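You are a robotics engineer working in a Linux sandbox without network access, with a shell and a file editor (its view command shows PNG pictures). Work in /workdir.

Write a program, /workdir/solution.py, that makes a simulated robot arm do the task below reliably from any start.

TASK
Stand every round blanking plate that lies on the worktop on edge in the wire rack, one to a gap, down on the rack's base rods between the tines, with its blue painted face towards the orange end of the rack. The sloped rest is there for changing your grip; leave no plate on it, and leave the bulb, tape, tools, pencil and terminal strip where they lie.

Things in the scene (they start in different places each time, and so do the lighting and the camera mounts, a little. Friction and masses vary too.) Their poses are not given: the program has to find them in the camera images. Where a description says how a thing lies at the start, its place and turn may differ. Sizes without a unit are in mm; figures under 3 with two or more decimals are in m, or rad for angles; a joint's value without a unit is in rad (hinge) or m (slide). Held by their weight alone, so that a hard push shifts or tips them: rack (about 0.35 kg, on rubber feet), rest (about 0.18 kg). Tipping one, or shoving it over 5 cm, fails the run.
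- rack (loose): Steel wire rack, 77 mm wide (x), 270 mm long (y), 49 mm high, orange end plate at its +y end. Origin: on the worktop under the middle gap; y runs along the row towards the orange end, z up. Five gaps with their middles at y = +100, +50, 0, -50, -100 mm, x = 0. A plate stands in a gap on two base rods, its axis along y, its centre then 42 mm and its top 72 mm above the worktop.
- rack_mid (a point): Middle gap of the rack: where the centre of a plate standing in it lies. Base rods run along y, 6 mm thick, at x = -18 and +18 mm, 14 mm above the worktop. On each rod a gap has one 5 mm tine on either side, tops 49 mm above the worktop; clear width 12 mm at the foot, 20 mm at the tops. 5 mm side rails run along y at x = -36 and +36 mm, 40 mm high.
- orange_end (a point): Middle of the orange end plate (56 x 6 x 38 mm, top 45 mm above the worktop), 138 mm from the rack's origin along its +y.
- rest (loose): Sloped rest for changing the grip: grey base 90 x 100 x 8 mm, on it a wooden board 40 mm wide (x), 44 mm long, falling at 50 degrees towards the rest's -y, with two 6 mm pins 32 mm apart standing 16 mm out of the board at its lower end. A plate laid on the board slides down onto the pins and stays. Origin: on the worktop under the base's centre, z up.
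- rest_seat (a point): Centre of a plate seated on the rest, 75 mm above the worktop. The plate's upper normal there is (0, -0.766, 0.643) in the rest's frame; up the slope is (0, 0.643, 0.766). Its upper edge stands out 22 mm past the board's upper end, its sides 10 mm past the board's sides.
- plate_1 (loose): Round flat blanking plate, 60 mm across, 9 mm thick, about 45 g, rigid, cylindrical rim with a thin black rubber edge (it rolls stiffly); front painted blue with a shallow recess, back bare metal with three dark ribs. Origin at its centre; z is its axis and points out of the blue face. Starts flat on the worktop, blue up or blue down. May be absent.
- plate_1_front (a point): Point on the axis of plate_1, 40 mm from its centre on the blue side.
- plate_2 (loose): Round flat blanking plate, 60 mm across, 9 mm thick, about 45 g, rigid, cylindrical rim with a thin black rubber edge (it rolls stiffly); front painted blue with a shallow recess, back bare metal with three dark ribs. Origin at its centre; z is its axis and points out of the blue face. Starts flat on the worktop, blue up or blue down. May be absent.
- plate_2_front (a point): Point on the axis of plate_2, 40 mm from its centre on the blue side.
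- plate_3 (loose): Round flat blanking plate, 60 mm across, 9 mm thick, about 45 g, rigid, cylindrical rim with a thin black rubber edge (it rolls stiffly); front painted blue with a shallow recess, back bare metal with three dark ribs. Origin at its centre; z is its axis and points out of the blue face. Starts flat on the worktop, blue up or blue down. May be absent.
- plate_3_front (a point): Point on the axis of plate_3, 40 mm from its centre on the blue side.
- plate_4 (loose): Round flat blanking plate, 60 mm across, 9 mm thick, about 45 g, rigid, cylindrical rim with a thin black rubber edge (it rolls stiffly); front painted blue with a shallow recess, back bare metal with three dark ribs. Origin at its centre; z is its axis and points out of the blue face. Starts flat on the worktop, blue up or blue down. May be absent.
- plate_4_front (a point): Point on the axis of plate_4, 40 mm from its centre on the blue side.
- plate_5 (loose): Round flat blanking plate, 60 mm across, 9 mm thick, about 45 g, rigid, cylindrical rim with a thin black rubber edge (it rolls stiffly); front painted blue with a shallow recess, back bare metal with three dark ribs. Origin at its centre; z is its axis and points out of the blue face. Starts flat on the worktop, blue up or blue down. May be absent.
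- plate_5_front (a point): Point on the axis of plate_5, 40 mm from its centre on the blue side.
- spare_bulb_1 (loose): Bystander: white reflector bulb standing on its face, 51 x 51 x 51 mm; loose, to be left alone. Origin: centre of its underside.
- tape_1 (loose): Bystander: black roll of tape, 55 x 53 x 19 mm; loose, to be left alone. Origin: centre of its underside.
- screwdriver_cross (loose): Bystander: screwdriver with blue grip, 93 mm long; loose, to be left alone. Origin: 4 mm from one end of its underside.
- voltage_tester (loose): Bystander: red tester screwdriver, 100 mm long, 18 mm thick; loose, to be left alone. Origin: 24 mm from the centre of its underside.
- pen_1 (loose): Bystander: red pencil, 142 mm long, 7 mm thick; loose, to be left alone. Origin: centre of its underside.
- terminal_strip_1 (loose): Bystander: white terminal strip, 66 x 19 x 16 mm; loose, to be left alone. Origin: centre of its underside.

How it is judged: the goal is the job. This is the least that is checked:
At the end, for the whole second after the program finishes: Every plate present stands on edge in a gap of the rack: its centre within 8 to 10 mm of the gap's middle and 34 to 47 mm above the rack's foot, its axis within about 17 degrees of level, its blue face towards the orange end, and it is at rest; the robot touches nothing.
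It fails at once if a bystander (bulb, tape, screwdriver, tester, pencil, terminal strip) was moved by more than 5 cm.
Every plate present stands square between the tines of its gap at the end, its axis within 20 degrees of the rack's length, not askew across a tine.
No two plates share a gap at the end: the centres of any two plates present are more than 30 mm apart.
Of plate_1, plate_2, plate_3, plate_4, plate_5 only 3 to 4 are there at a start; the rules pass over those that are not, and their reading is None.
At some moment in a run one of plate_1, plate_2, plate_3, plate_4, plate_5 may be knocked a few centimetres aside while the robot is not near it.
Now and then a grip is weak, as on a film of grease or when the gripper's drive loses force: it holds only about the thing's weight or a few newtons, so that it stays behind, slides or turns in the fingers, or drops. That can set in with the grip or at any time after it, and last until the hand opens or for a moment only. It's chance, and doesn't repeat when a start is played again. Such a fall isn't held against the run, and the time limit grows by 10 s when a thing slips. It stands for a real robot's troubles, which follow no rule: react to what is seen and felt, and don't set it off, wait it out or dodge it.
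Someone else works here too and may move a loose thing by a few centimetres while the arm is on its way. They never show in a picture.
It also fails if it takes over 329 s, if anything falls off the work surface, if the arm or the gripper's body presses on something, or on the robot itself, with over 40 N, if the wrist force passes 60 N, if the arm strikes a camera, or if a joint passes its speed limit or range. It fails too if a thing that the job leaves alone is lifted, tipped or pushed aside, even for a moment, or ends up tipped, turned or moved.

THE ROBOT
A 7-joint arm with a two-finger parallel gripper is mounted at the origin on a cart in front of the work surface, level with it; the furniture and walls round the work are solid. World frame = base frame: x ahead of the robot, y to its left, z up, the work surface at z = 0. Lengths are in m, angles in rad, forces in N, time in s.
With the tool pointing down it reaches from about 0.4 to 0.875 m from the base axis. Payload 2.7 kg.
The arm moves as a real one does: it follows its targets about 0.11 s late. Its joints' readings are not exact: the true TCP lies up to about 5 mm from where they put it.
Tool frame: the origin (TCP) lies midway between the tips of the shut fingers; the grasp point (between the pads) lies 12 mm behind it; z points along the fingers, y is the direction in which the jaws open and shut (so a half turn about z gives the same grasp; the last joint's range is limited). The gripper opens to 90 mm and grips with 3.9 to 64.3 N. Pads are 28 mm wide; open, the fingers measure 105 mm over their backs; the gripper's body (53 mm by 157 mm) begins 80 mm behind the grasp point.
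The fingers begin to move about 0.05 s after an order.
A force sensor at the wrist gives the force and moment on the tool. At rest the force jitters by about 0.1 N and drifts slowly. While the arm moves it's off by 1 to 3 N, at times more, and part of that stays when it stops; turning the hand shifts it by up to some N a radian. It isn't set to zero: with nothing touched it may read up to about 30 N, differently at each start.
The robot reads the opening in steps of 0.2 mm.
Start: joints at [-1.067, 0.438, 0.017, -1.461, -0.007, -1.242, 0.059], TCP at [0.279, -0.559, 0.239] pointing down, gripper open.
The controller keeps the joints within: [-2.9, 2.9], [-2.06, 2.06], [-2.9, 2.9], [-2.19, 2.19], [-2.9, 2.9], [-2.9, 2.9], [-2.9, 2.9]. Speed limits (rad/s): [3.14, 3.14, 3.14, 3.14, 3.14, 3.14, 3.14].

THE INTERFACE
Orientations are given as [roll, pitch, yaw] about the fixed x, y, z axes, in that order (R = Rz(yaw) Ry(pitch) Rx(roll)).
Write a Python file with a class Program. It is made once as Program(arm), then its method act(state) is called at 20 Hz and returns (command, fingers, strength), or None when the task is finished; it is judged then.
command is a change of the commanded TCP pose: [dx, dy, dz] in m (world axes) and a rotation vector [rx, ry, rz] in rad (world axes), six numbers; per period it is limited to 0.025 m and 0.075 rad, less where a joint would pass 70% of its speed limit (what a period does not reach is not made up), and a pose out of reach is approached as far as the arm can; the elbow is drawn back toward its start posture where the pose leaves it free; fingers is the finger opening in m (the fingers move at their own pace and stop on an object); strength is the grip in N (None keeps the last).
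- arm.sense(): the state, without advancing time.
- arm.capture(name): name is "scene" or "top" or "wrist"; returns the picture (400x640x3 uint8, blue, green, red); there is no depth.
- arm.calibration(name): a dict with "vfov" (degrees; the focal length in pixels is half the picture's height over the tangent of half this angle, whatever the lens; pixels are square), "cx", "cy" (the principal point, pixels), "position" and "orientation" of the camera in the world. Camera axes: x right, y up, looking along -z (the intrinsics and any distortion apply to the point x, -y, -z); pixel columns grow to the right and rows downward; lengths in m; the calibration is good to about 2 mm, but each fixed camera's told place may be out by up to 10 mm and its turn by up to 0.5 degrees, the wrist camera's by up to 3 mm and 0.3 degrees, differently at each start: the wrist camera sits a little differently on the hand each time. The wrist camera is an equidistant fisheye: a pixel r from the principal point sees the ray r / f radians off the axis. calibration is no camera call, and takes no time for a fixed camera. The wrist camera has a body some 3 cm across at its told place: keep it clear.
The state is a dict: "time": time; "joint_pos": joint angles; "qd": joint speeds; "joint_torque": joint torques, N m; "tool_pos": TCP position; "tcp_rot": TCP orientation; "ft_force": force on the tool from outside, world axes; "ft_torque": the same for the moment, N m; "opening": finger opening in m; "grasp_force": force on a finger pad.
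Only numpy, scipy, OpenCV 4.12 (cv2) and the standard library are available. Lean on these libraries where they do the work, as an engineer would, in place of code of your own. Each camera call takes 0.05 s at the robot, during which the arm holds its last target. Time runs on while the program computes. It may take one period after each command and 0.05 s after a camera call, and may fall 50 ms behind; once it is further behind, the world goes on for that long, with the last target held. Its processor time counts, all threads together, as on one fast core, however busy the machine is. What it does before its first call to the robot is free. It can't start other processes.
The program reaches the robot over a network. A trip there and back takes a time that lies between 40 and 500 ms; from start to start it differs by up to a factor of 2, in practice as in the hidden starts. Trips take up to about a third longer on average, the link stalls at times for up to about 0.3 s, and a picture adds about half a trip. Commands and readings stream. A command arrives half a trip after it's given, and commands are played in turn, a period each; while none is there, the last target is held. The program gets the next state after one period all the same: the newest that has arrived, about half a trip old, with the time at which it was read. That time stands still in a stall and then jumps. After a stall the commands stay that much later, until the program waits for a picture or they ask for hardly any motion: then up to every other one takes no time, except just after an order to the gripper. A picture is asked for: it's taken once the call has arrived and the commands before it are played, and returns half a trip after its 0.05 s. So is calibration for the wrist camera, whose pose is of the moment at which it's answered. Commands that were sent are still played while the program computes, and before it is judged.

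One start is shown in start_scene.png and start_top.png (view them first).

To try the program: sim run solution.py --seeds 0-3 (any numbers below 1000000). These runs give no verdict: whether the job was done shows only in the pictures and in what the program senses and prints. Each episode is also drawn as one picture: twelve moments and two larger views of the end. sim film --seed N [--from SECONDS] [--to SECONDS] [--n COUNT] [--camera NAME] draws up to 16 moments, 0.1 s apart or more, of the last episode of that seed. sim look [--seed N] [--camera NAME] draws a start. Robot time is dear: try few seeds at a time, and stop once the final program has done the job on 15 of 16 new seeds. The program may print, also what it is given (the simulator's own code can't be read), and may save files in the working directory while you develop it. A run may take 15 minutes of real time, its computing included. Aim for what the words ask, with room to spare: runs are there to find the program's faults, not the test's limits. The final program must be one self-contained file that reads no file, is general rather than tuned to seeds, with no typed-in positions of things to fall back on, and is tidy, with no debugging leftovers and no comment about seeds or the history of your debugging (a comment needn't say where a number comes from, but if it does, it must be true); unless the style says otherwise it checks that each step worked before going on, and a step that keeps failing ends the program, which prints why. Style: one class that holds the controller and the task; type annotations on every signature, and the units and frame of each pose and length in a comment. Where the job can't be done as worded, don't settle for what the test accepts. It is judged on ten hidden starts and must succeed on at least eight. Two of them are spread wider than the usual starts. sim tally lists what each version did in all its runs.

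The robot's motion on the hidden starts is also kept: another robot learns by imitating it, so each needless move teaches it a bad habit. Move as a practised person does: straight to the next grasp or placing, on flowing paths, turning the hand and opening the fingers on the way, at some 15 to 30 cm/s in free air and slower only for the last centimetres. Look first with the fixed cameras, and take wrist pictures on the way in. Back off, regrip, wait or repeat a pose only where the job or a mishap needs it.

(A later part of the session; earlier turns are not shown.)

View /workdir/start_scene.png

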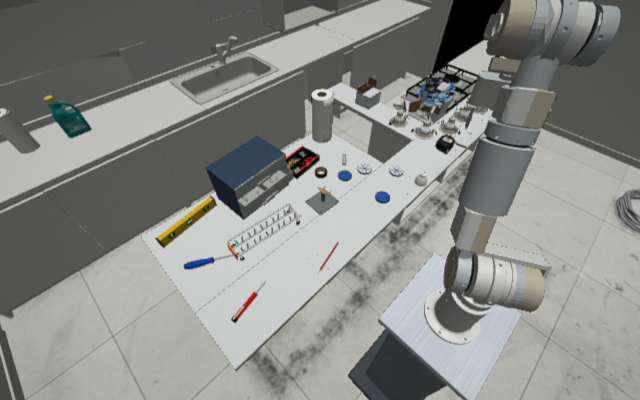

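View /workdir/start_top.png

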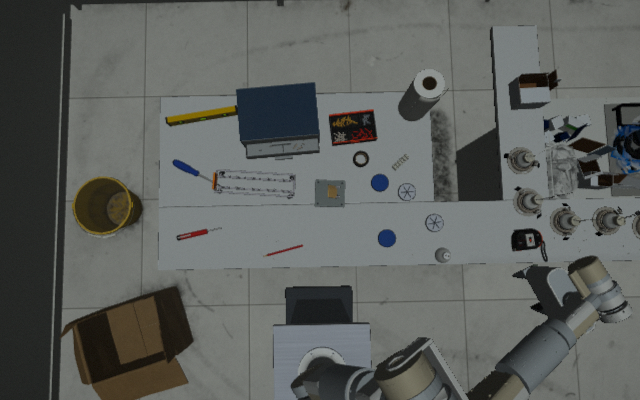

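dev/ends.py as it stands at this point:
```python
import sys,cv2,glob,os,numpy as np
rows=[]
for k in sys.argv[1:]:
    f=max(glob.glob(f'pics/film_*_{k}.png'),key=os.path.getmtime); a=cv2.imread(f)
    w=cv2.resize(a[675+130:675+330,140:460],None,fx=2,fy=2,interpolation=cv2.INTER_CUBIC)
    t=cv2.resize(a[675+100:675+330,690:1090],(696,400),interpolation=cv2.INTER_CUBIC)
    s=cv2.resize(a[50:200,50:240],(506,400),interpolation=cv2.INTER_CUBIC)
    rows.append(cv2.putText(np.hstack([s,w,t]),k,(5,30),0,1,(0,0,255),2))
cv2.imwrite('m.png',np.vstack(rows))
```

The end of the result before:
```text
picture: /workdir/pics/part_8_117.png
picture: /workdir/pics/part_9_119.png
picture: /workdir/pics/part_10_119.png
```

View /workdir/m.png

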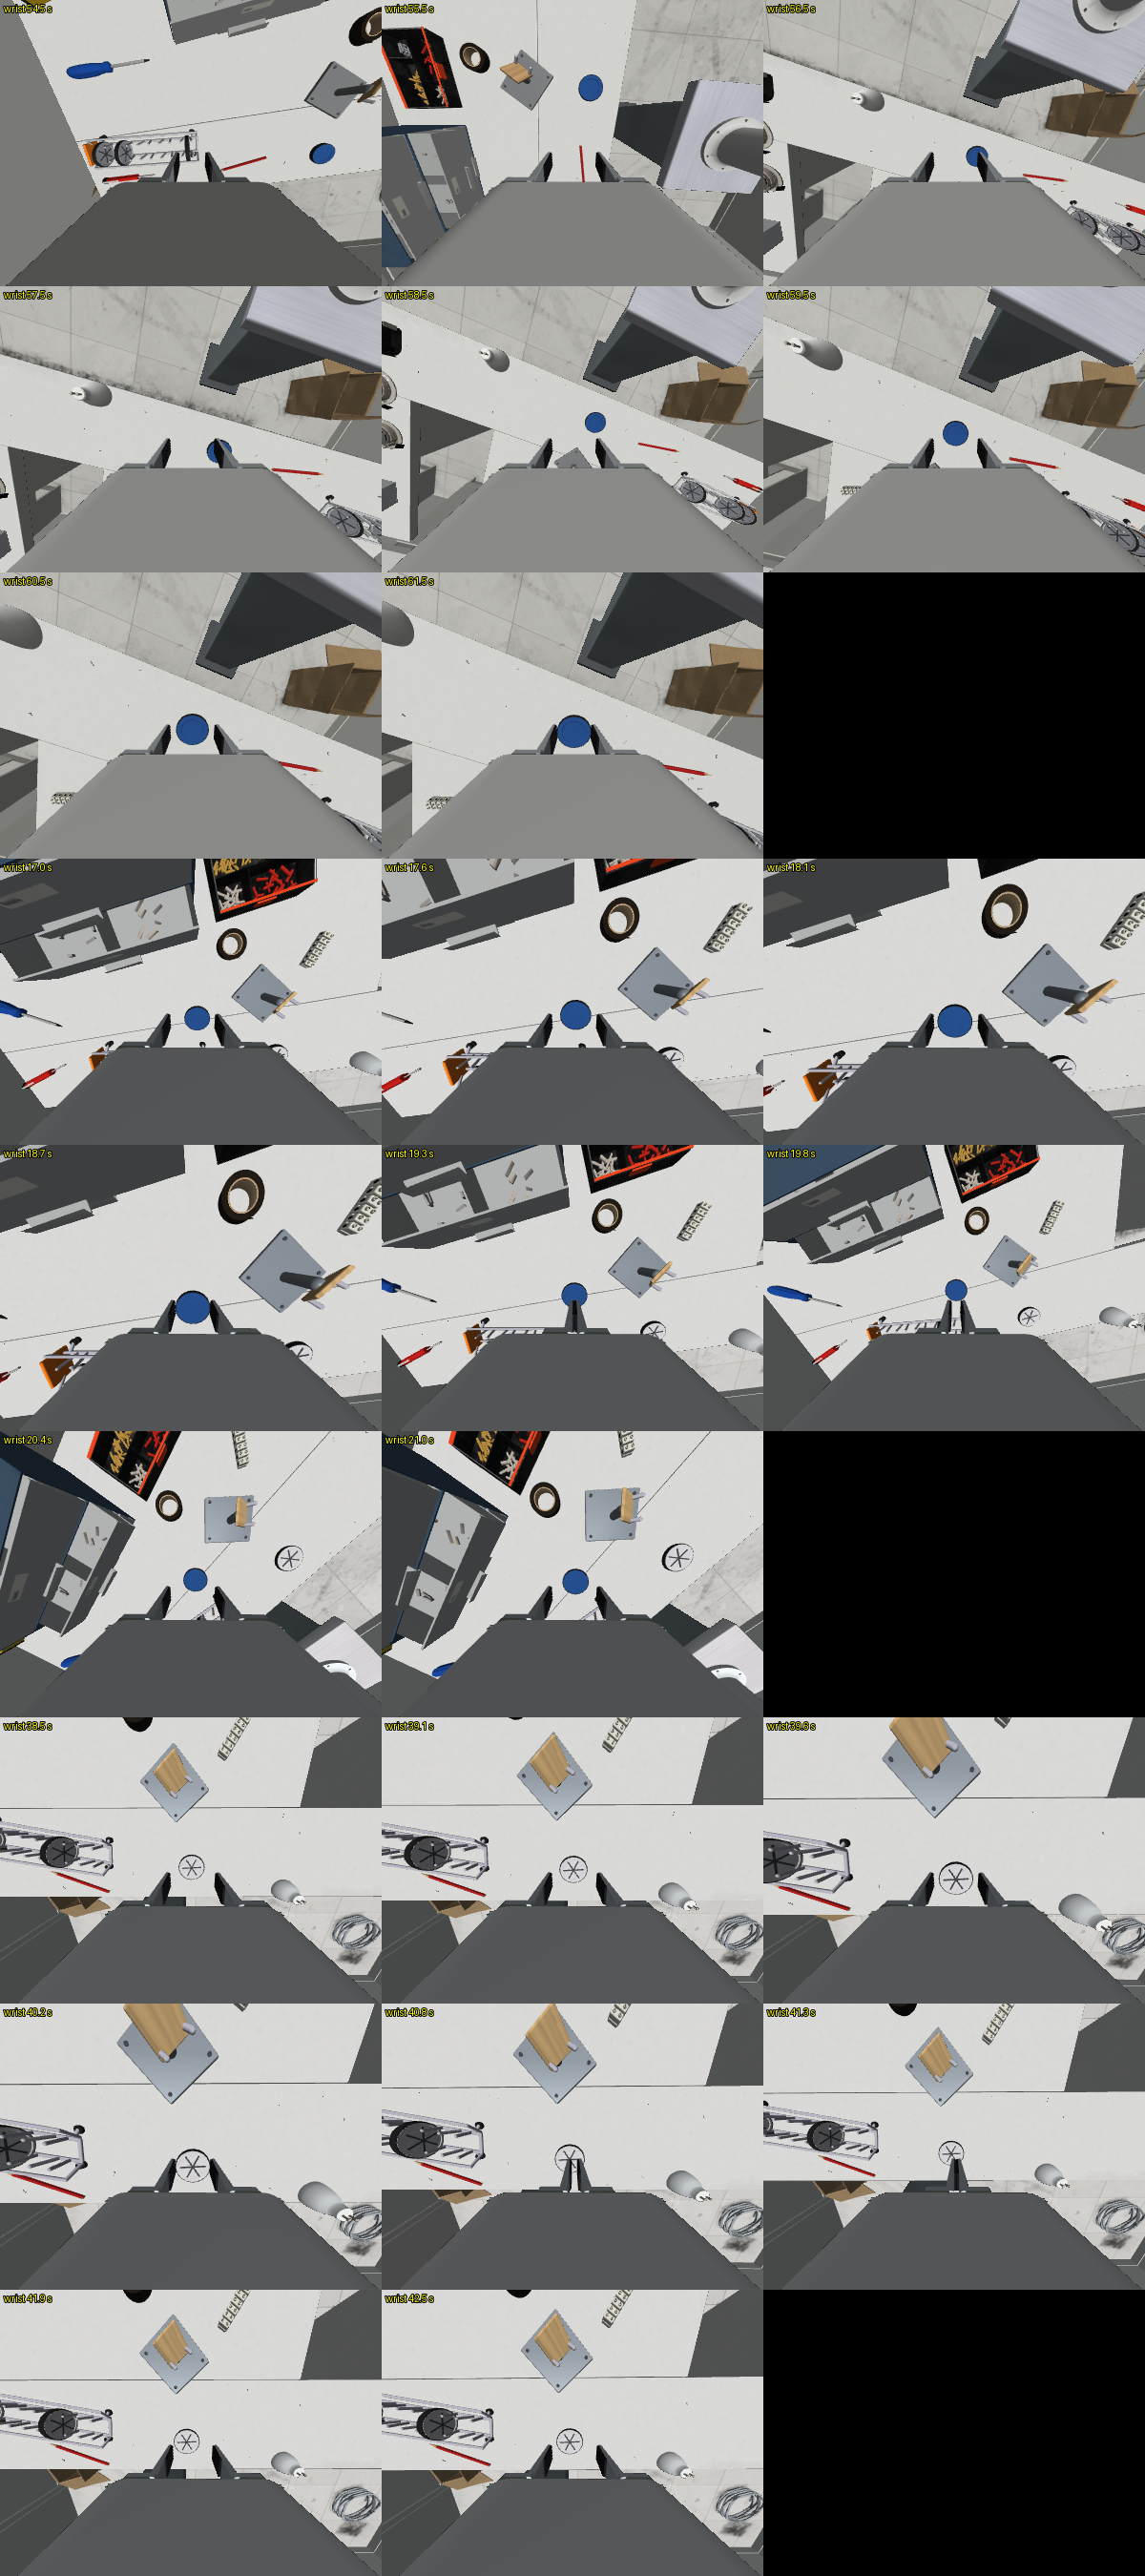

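```bash
cd /workdir && sim run solution.py --seeds 120-123 | grep -v drawn; python3 dev/ends.py 120 121 122 123
```

View /workdir/m.png

```text
seed 120: ran (70.54 s, 0.34 s of it while the program computed)
  peaks (forces smoothed over 0.04 s; joint_speed as a share of its limit): {'wrist_N': 16.79, 'joint_speed': 0.4}
  printed:
    4 plates stand in the rack.
seed 121: ran (70.54 s, 0.37 s of it while the program computed)
  peaks (forces smoothed over 0.04 s; joint_speed as a share of its limit): {'wrist_N': 4.98, 'joint_speed': 0.43}; upsets: ['plate_1 was moved 15 mm at 3.6 s', 'plate_2 knocked at 62.5 s']
  printed:
    4 plates stand in the rack.
seed 122: ran (55.67 s, 0.71 s of it while the program computed)
  peaks (forces smoothed over 0.04 s; joint_speed as a share of its limit): {'wrist_N': 11.39, 'joint_speed': 0.57}; upsets: ['rack was moved 25 mm at 17.0 s', 'plate_5 knocked at 40.2 s']
  printed:
    5.5 s: a plate is not where it should be.
    3 plates stand in the rack.
seed 123: ran (56.28 s, 0.49 s of it while the program computed)
  peaks (forces smoothed over 0.04 s; joint_speed as a share of its limit): {'wrist_N': 3.69, 'joint_speed': 0.59}; upsets: ['plate_1 was moved 18 mm at 1.8 s']
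  printed:
    3 plates stand in the rack.
4 run
```

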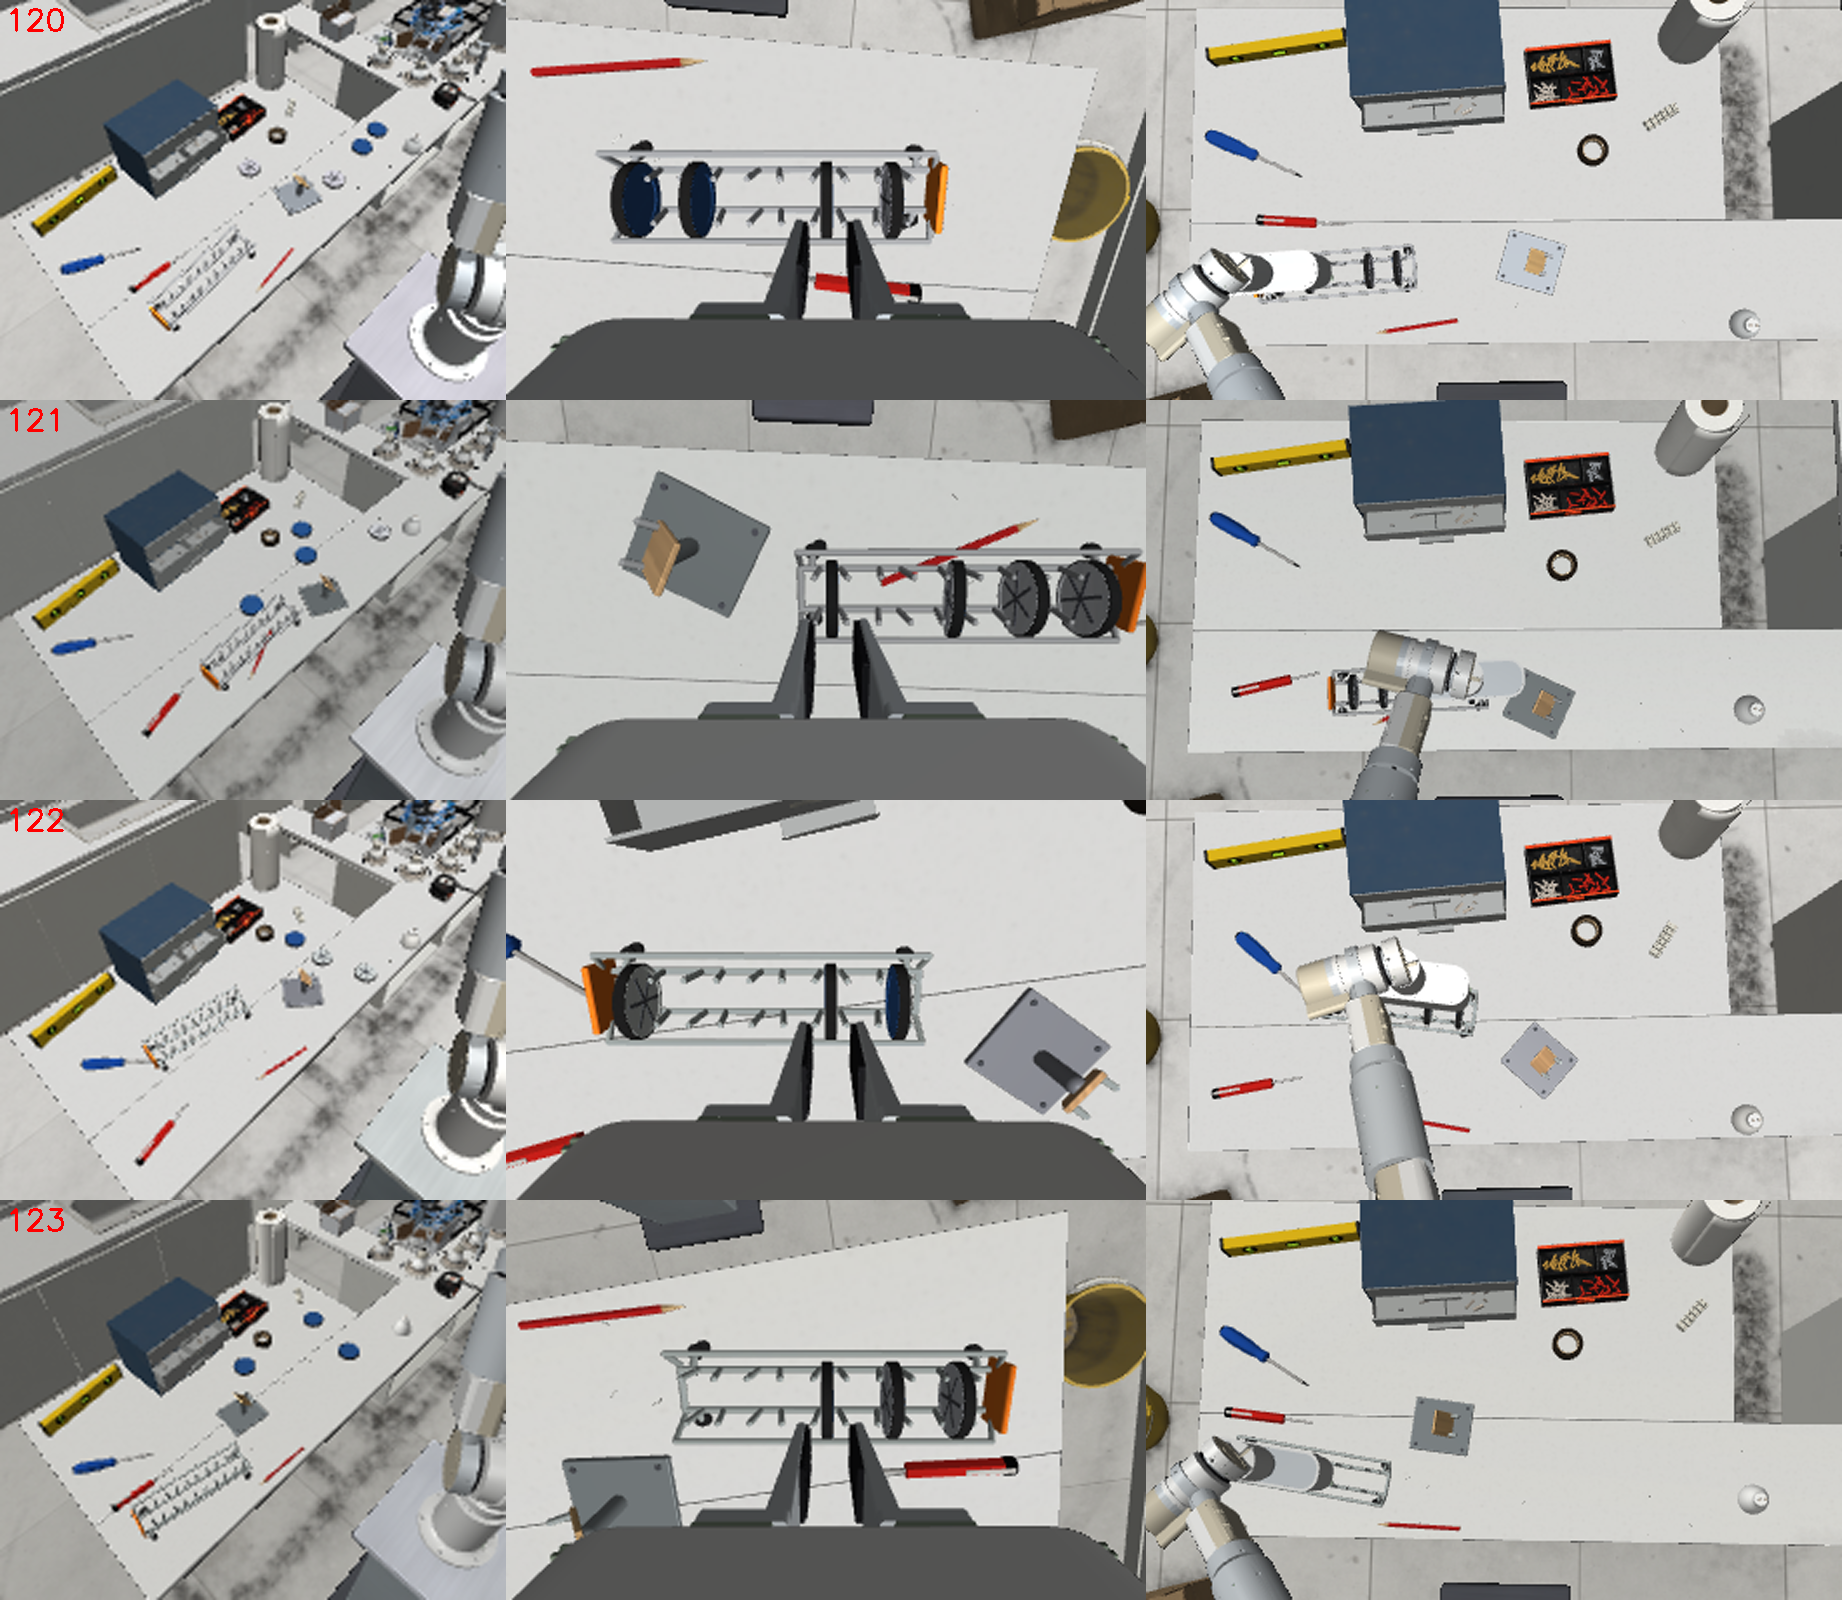

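```bash
cd /workdir && sim run solution.py --seeds 124-127 | grep -v drawn; python3 dev/ends.py 124 125 126 127
```

View /workdir/m.png

```text
seed 124: ran (58.03 s, 0.58 s of it while the program computed)
  peaks (forces smoothed over 0.04 s; joint_speed as a share of its limit): {'wrist_N': 11.06, 'joint_speed': 0.42}; upsets: ['plate_4 knocked at 39.2 s']
  printed:
    5.9 s: a plate is not where it should be.
    3 plates stand in the rack.
seed 125: ran (68.24 s, 0.36 s of it while the program computed)
  peaks (forces smoothed over 0.04 s; joint_speed as a share of its limit): {'wrist_N': 10.95, 'joint_speed': 0.49}; upsets: ['plate_1 was moved 32 mm at 1.5 s']
  printed:
    4 plates stand in the rack.
seed 126: ran (52.09 s, 0.38 s of it while the program computed)
  peaks (forces smoothed over 0.04 s; joint_speed as a share of its limit): {'wrist_N': 6.56, 'joint_speed': 0.44}; upsets: ['plate_1 was moved 18 mm at 2.5 s', 'plate_1 knocked at 34.5 s']
  printed:
    3 plates stand in the rack.
seed 127: ran (69.85 s, 0.38 s of it while the program computed)
  peaks (forces smoothed over 0.04 s; joint_speed as a share of its limit): {'wrist_N': 7.82, 'joint_speed': 0.45}; upsets: ['plate_5 knocked at 32.6 s']
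  printed:
    4 plates stand in the rack.
4 run
```

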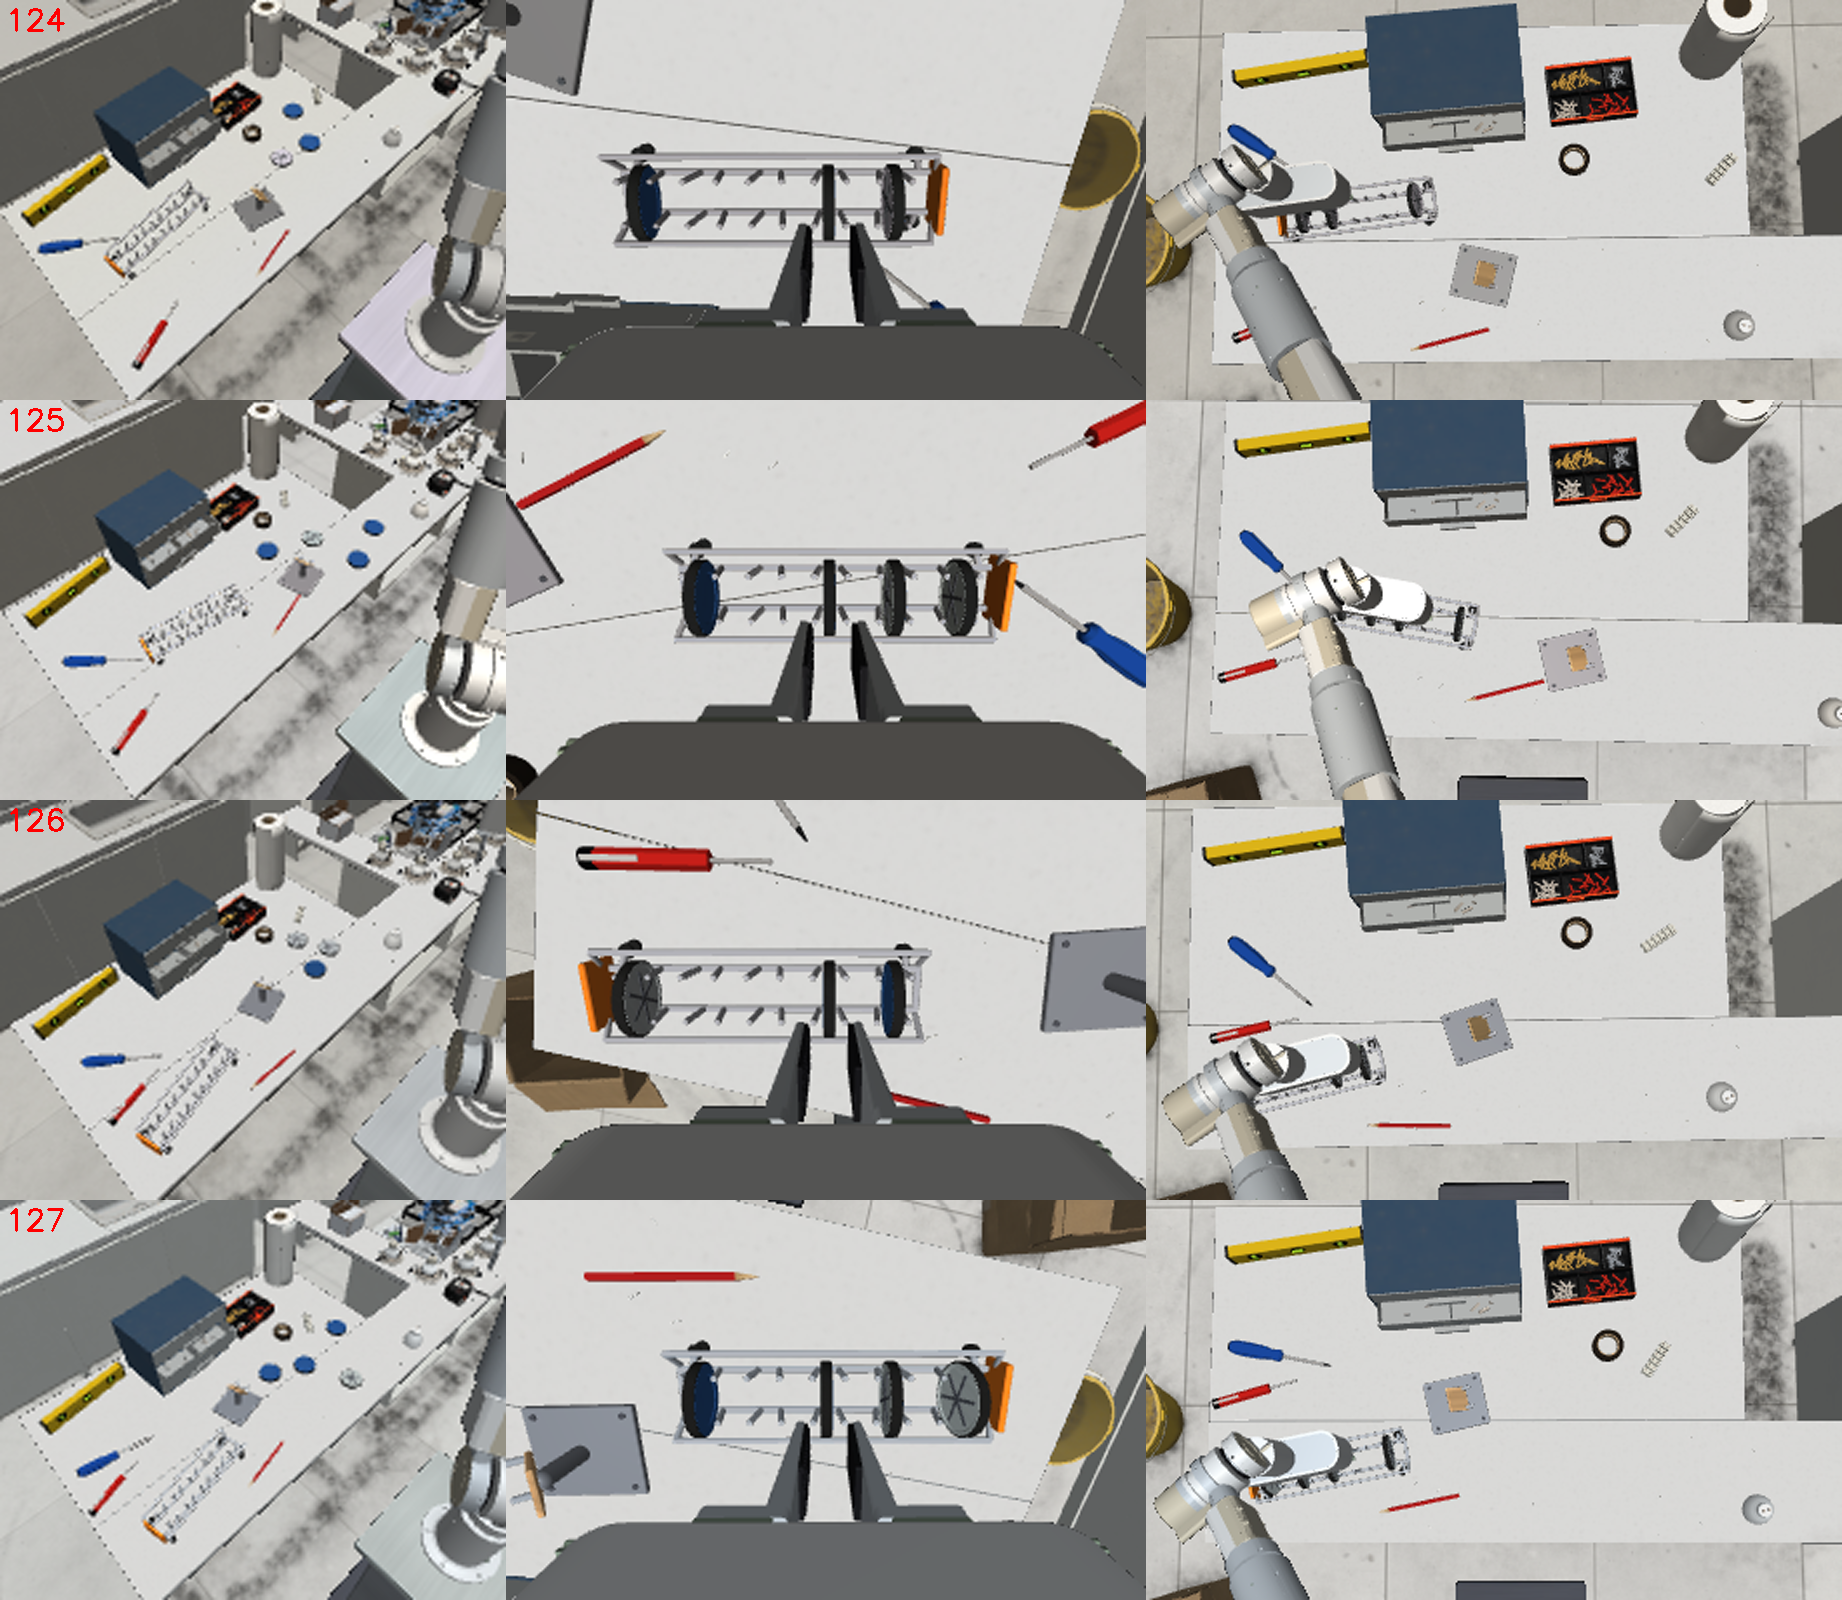

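```bash
cd /workdir && sim run solution.py --seeds 128-131 | grep -v drawn; python3 dev/ends.py 128 129 130 131; sim tally | tail -8; md5sum solution.py
```

View /workdir/m.png

```text
seed 128: ran (56.07 s, 0.72 s of it while the program computed)
  peaks (forces smoothed over 0.04 s; joint_speed as a share of its limit): {'wrist_N': 3.89, 'joint_speed': 0.45}
  printed:
    3 plates stand in the rack.
seed 129: ran (68.63 s, 0.48 s of it while the program computed)
  peaks (forces smoothed over 0.04 s; joint_speed as a share of its limit): {'wrist_N': 16.78, 'joint_speed': 0.41}
  printed:
    4 plates stand in the rack.
seed 130: ran (54.61 s, 0.57 s of it while the program computed)
  peaks (forces smoothed over 0.04 s; joint_speed as a share of its limit): {'wrist_N': 5.2, 'joint_speed': 0.48}; upsets: ['rack was moved 34 mm at 8.7 s']
  printed:
    3 plates stand in the rack.
seed 131: ran (67.41 s, 0.42 s of it while the program computed)
  peaks (forces smoothed over 0.04 s; joint_speed as a share of its limit): {'wrist_N': 4.71, 'joint_speed': 0.46}
  printed:
    4 plates stand in the rack.
4 run
version 18, dev/dbg.py: 1 runs, on seeds 12; peak wrist force 3 N, highest fall 57 mm, largest shift of a thing to be left alone 3 mm
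version 19, dev/dbg.py: 1 runs, on seeds 101; peak wrist force 8 N, highest fall 88 mm, largest shift of a thing to be left alone 3 mm
version 20, solution.py: 8 runs, on seeds 104-111; peak wrist force 21 N, highest fall 24 mm, largest shift of a thing to be left alone 4 mm
version 21, dev/dbg.py: 1 runs, on seeds 110; peak wrist force 12 N, highest fall 21 mm, largest shift of a thing to be left alone 0 mm
version 22, dev/dbg.py: 1 runs, on seeds 110; peak wrist force 20 N, highest fall 1 mm, largest shift of a thing to be left alone 0 mm
version 23, solution.py: 4 runs, on seeds 112-115; peak wrist force 17 N, highest fall 18 mm, largest shift of a thing to be left alone 5 mm
version 24, dev/dbg.py: 1 runs, on seeds 114; peak wrist force 6 N, highest fall 25 mm, largest shift of a thing to be left alone 0 mm
version 25, solution.py as it stands: 16 runs, on seeds 116-131; peak wrist force 17 N, highest fall 1 mm, largest shift of a thing to be left alone 5 mm
353464b3e25e839de940b234f1034503  solution.py
```

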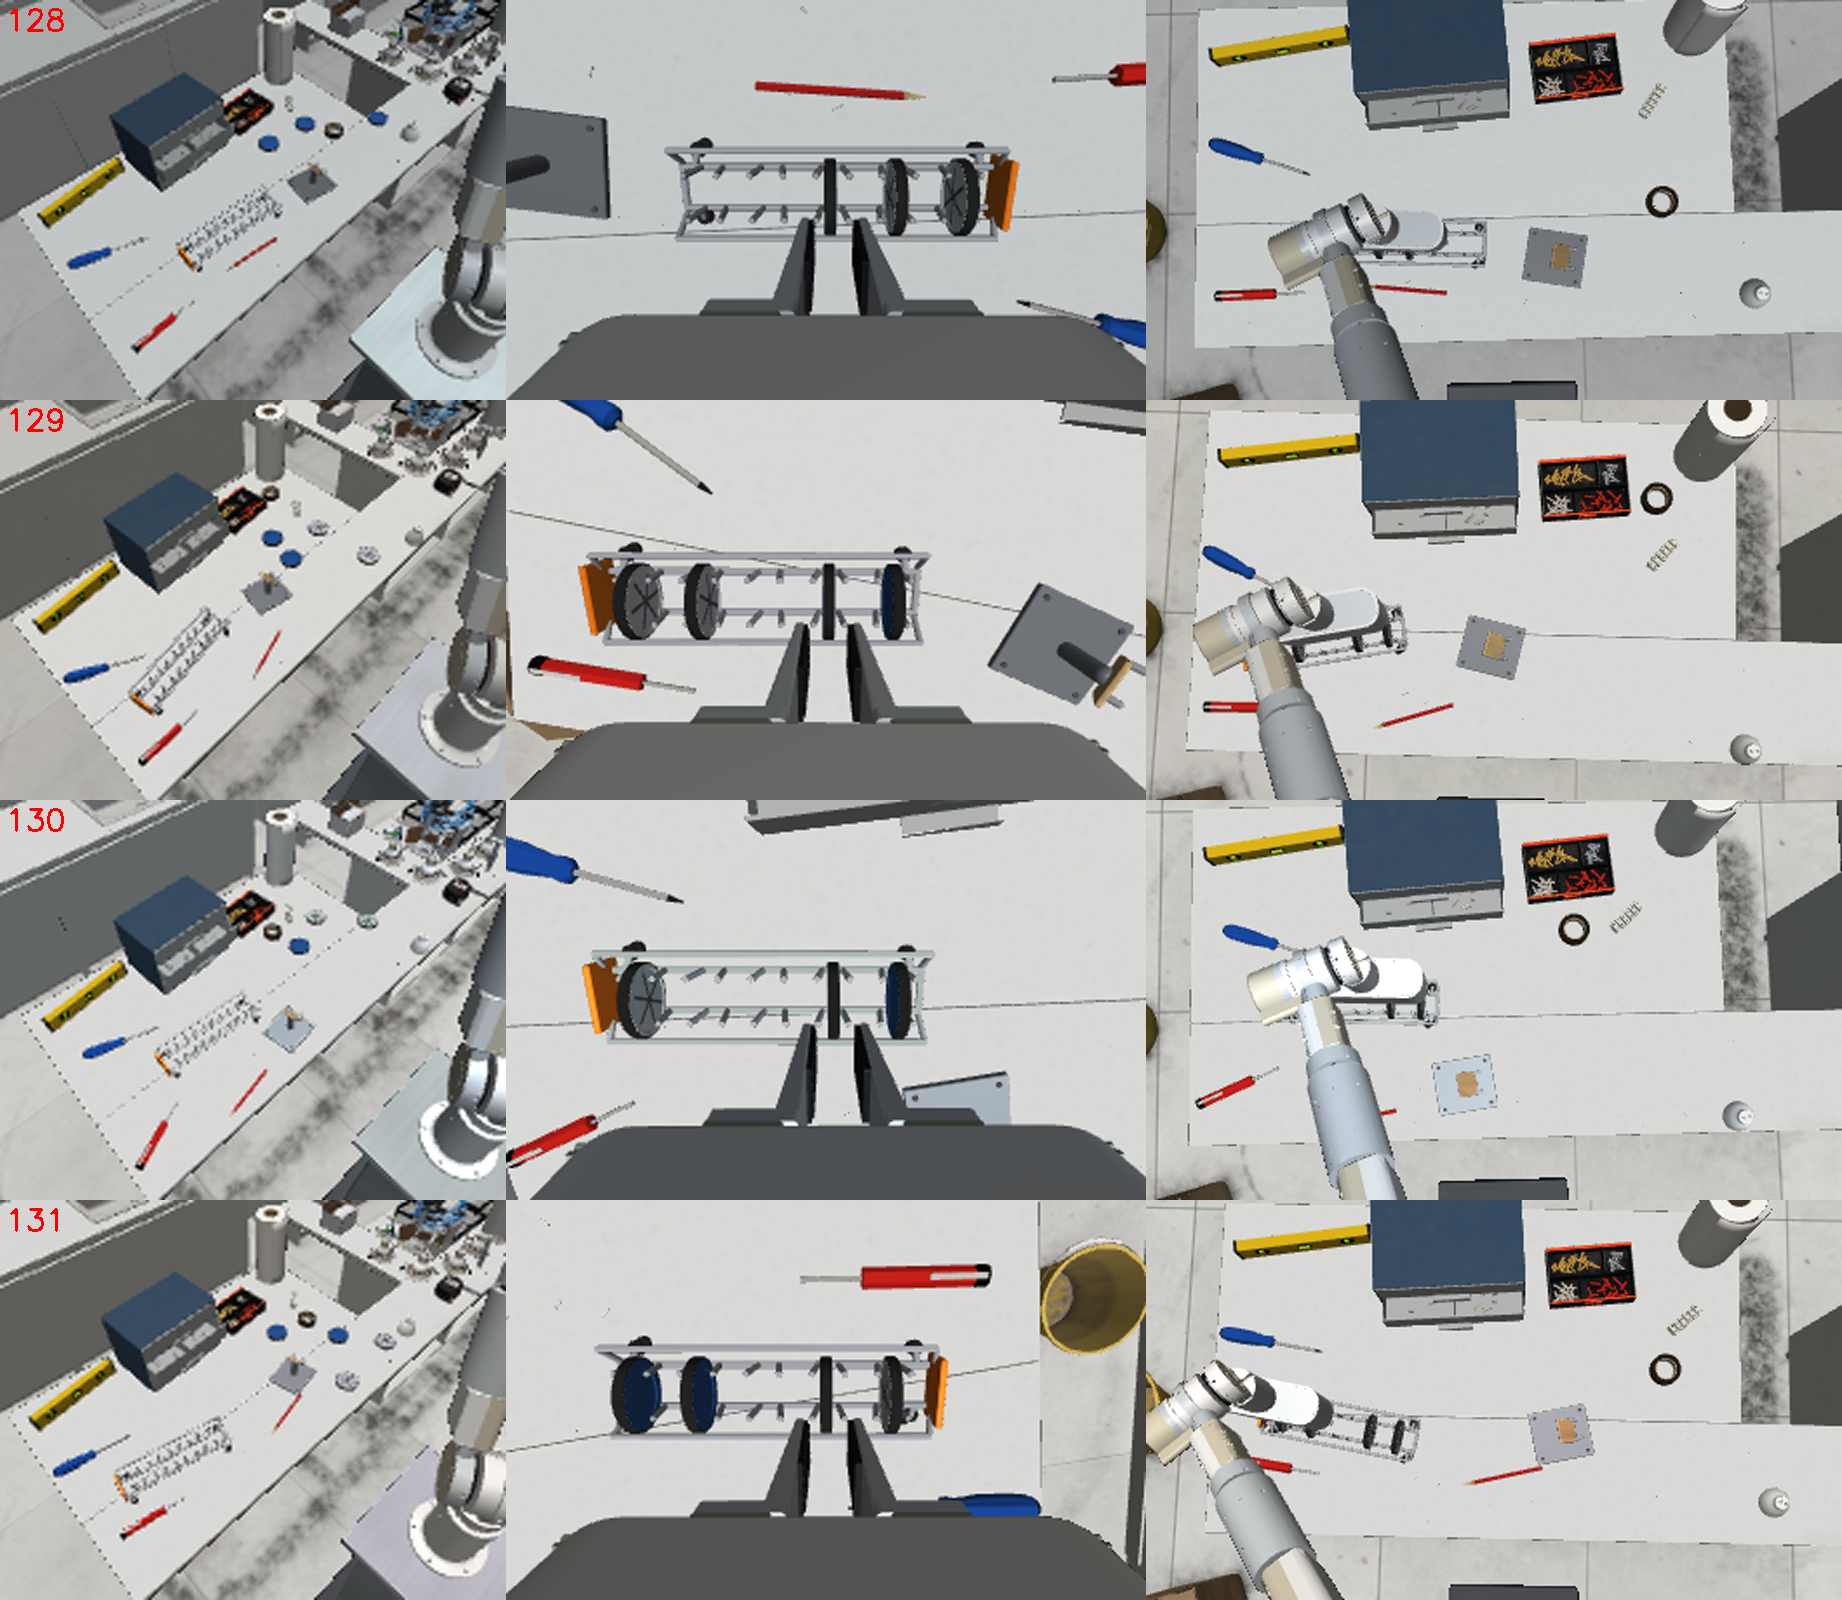

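```bash
cd /workdir && for k in $(seq 116 131); do sim film --seed $k --camera top --n 2 >/dev/null; done; python3 -c "
import cv2,glob,os,numpy as np
o=[]
for k in range(116,132):
    a=cv2.imread(max(glob.glob(f'pics/part_*_{k}.png'),key=os.path.getmtime)); l,r=a[:,:600],a[:,600:]
    d=np.clip(128+2*(r.astype(int)-l),0,255).astype(np.uint8)[90:330,80:520].copy()
    o.append(cv2.putText(d,str(k),(380,20),0,.7,(0,0,255),2))
cv2.imwrite('m.png',np.vstack([np.hstack(o[i:i+4]) for i in range(0,16,4)]))"
sim film --seed 122 --from 4.2 --to 7.2 --n 6 --camera wrist; sim film --seed 124 --from 4.6 --to 7.6 --n 6 --camera wrist; python3 -c "
import cv2,glob,os,numpy as np
f=sorted(glob.glob('pics/part*'),key=os.path.getmtime)[-2:]
cv2.imwrite('m2.png',np.vstack([cv2.imread(x) for x in f]))"
```

View /workdir/m.png

View /workdir/m2.png

```text
picture: /workdir/pics/part_27_122.png
picture: /workdir/pics/part_28_124.png
```

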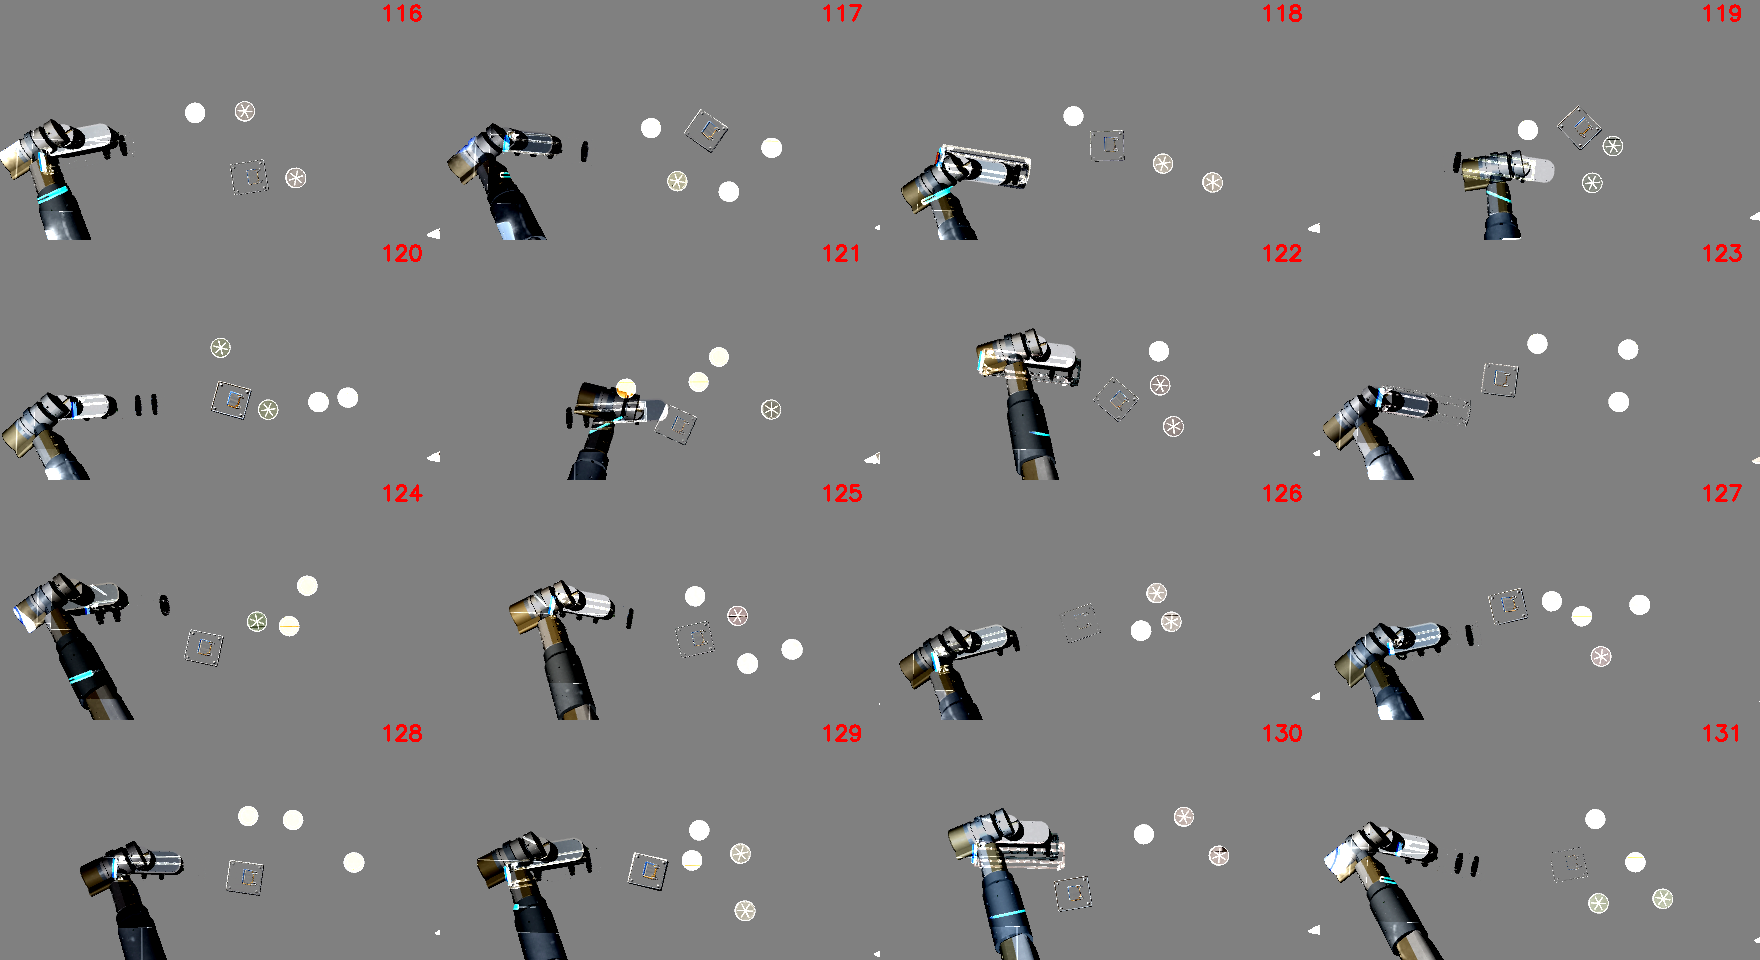

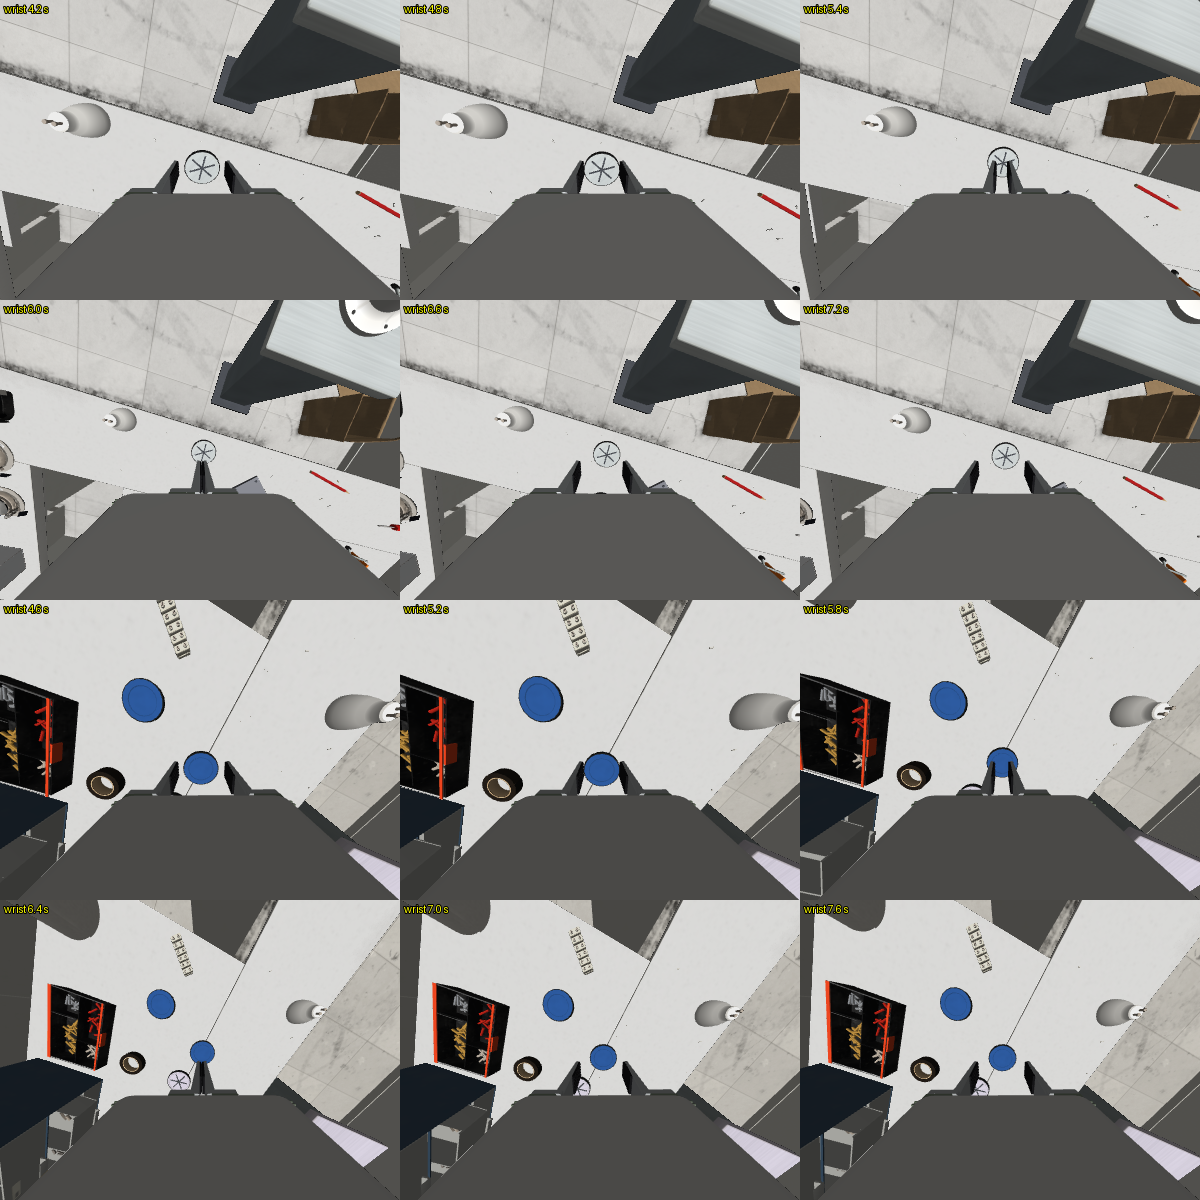

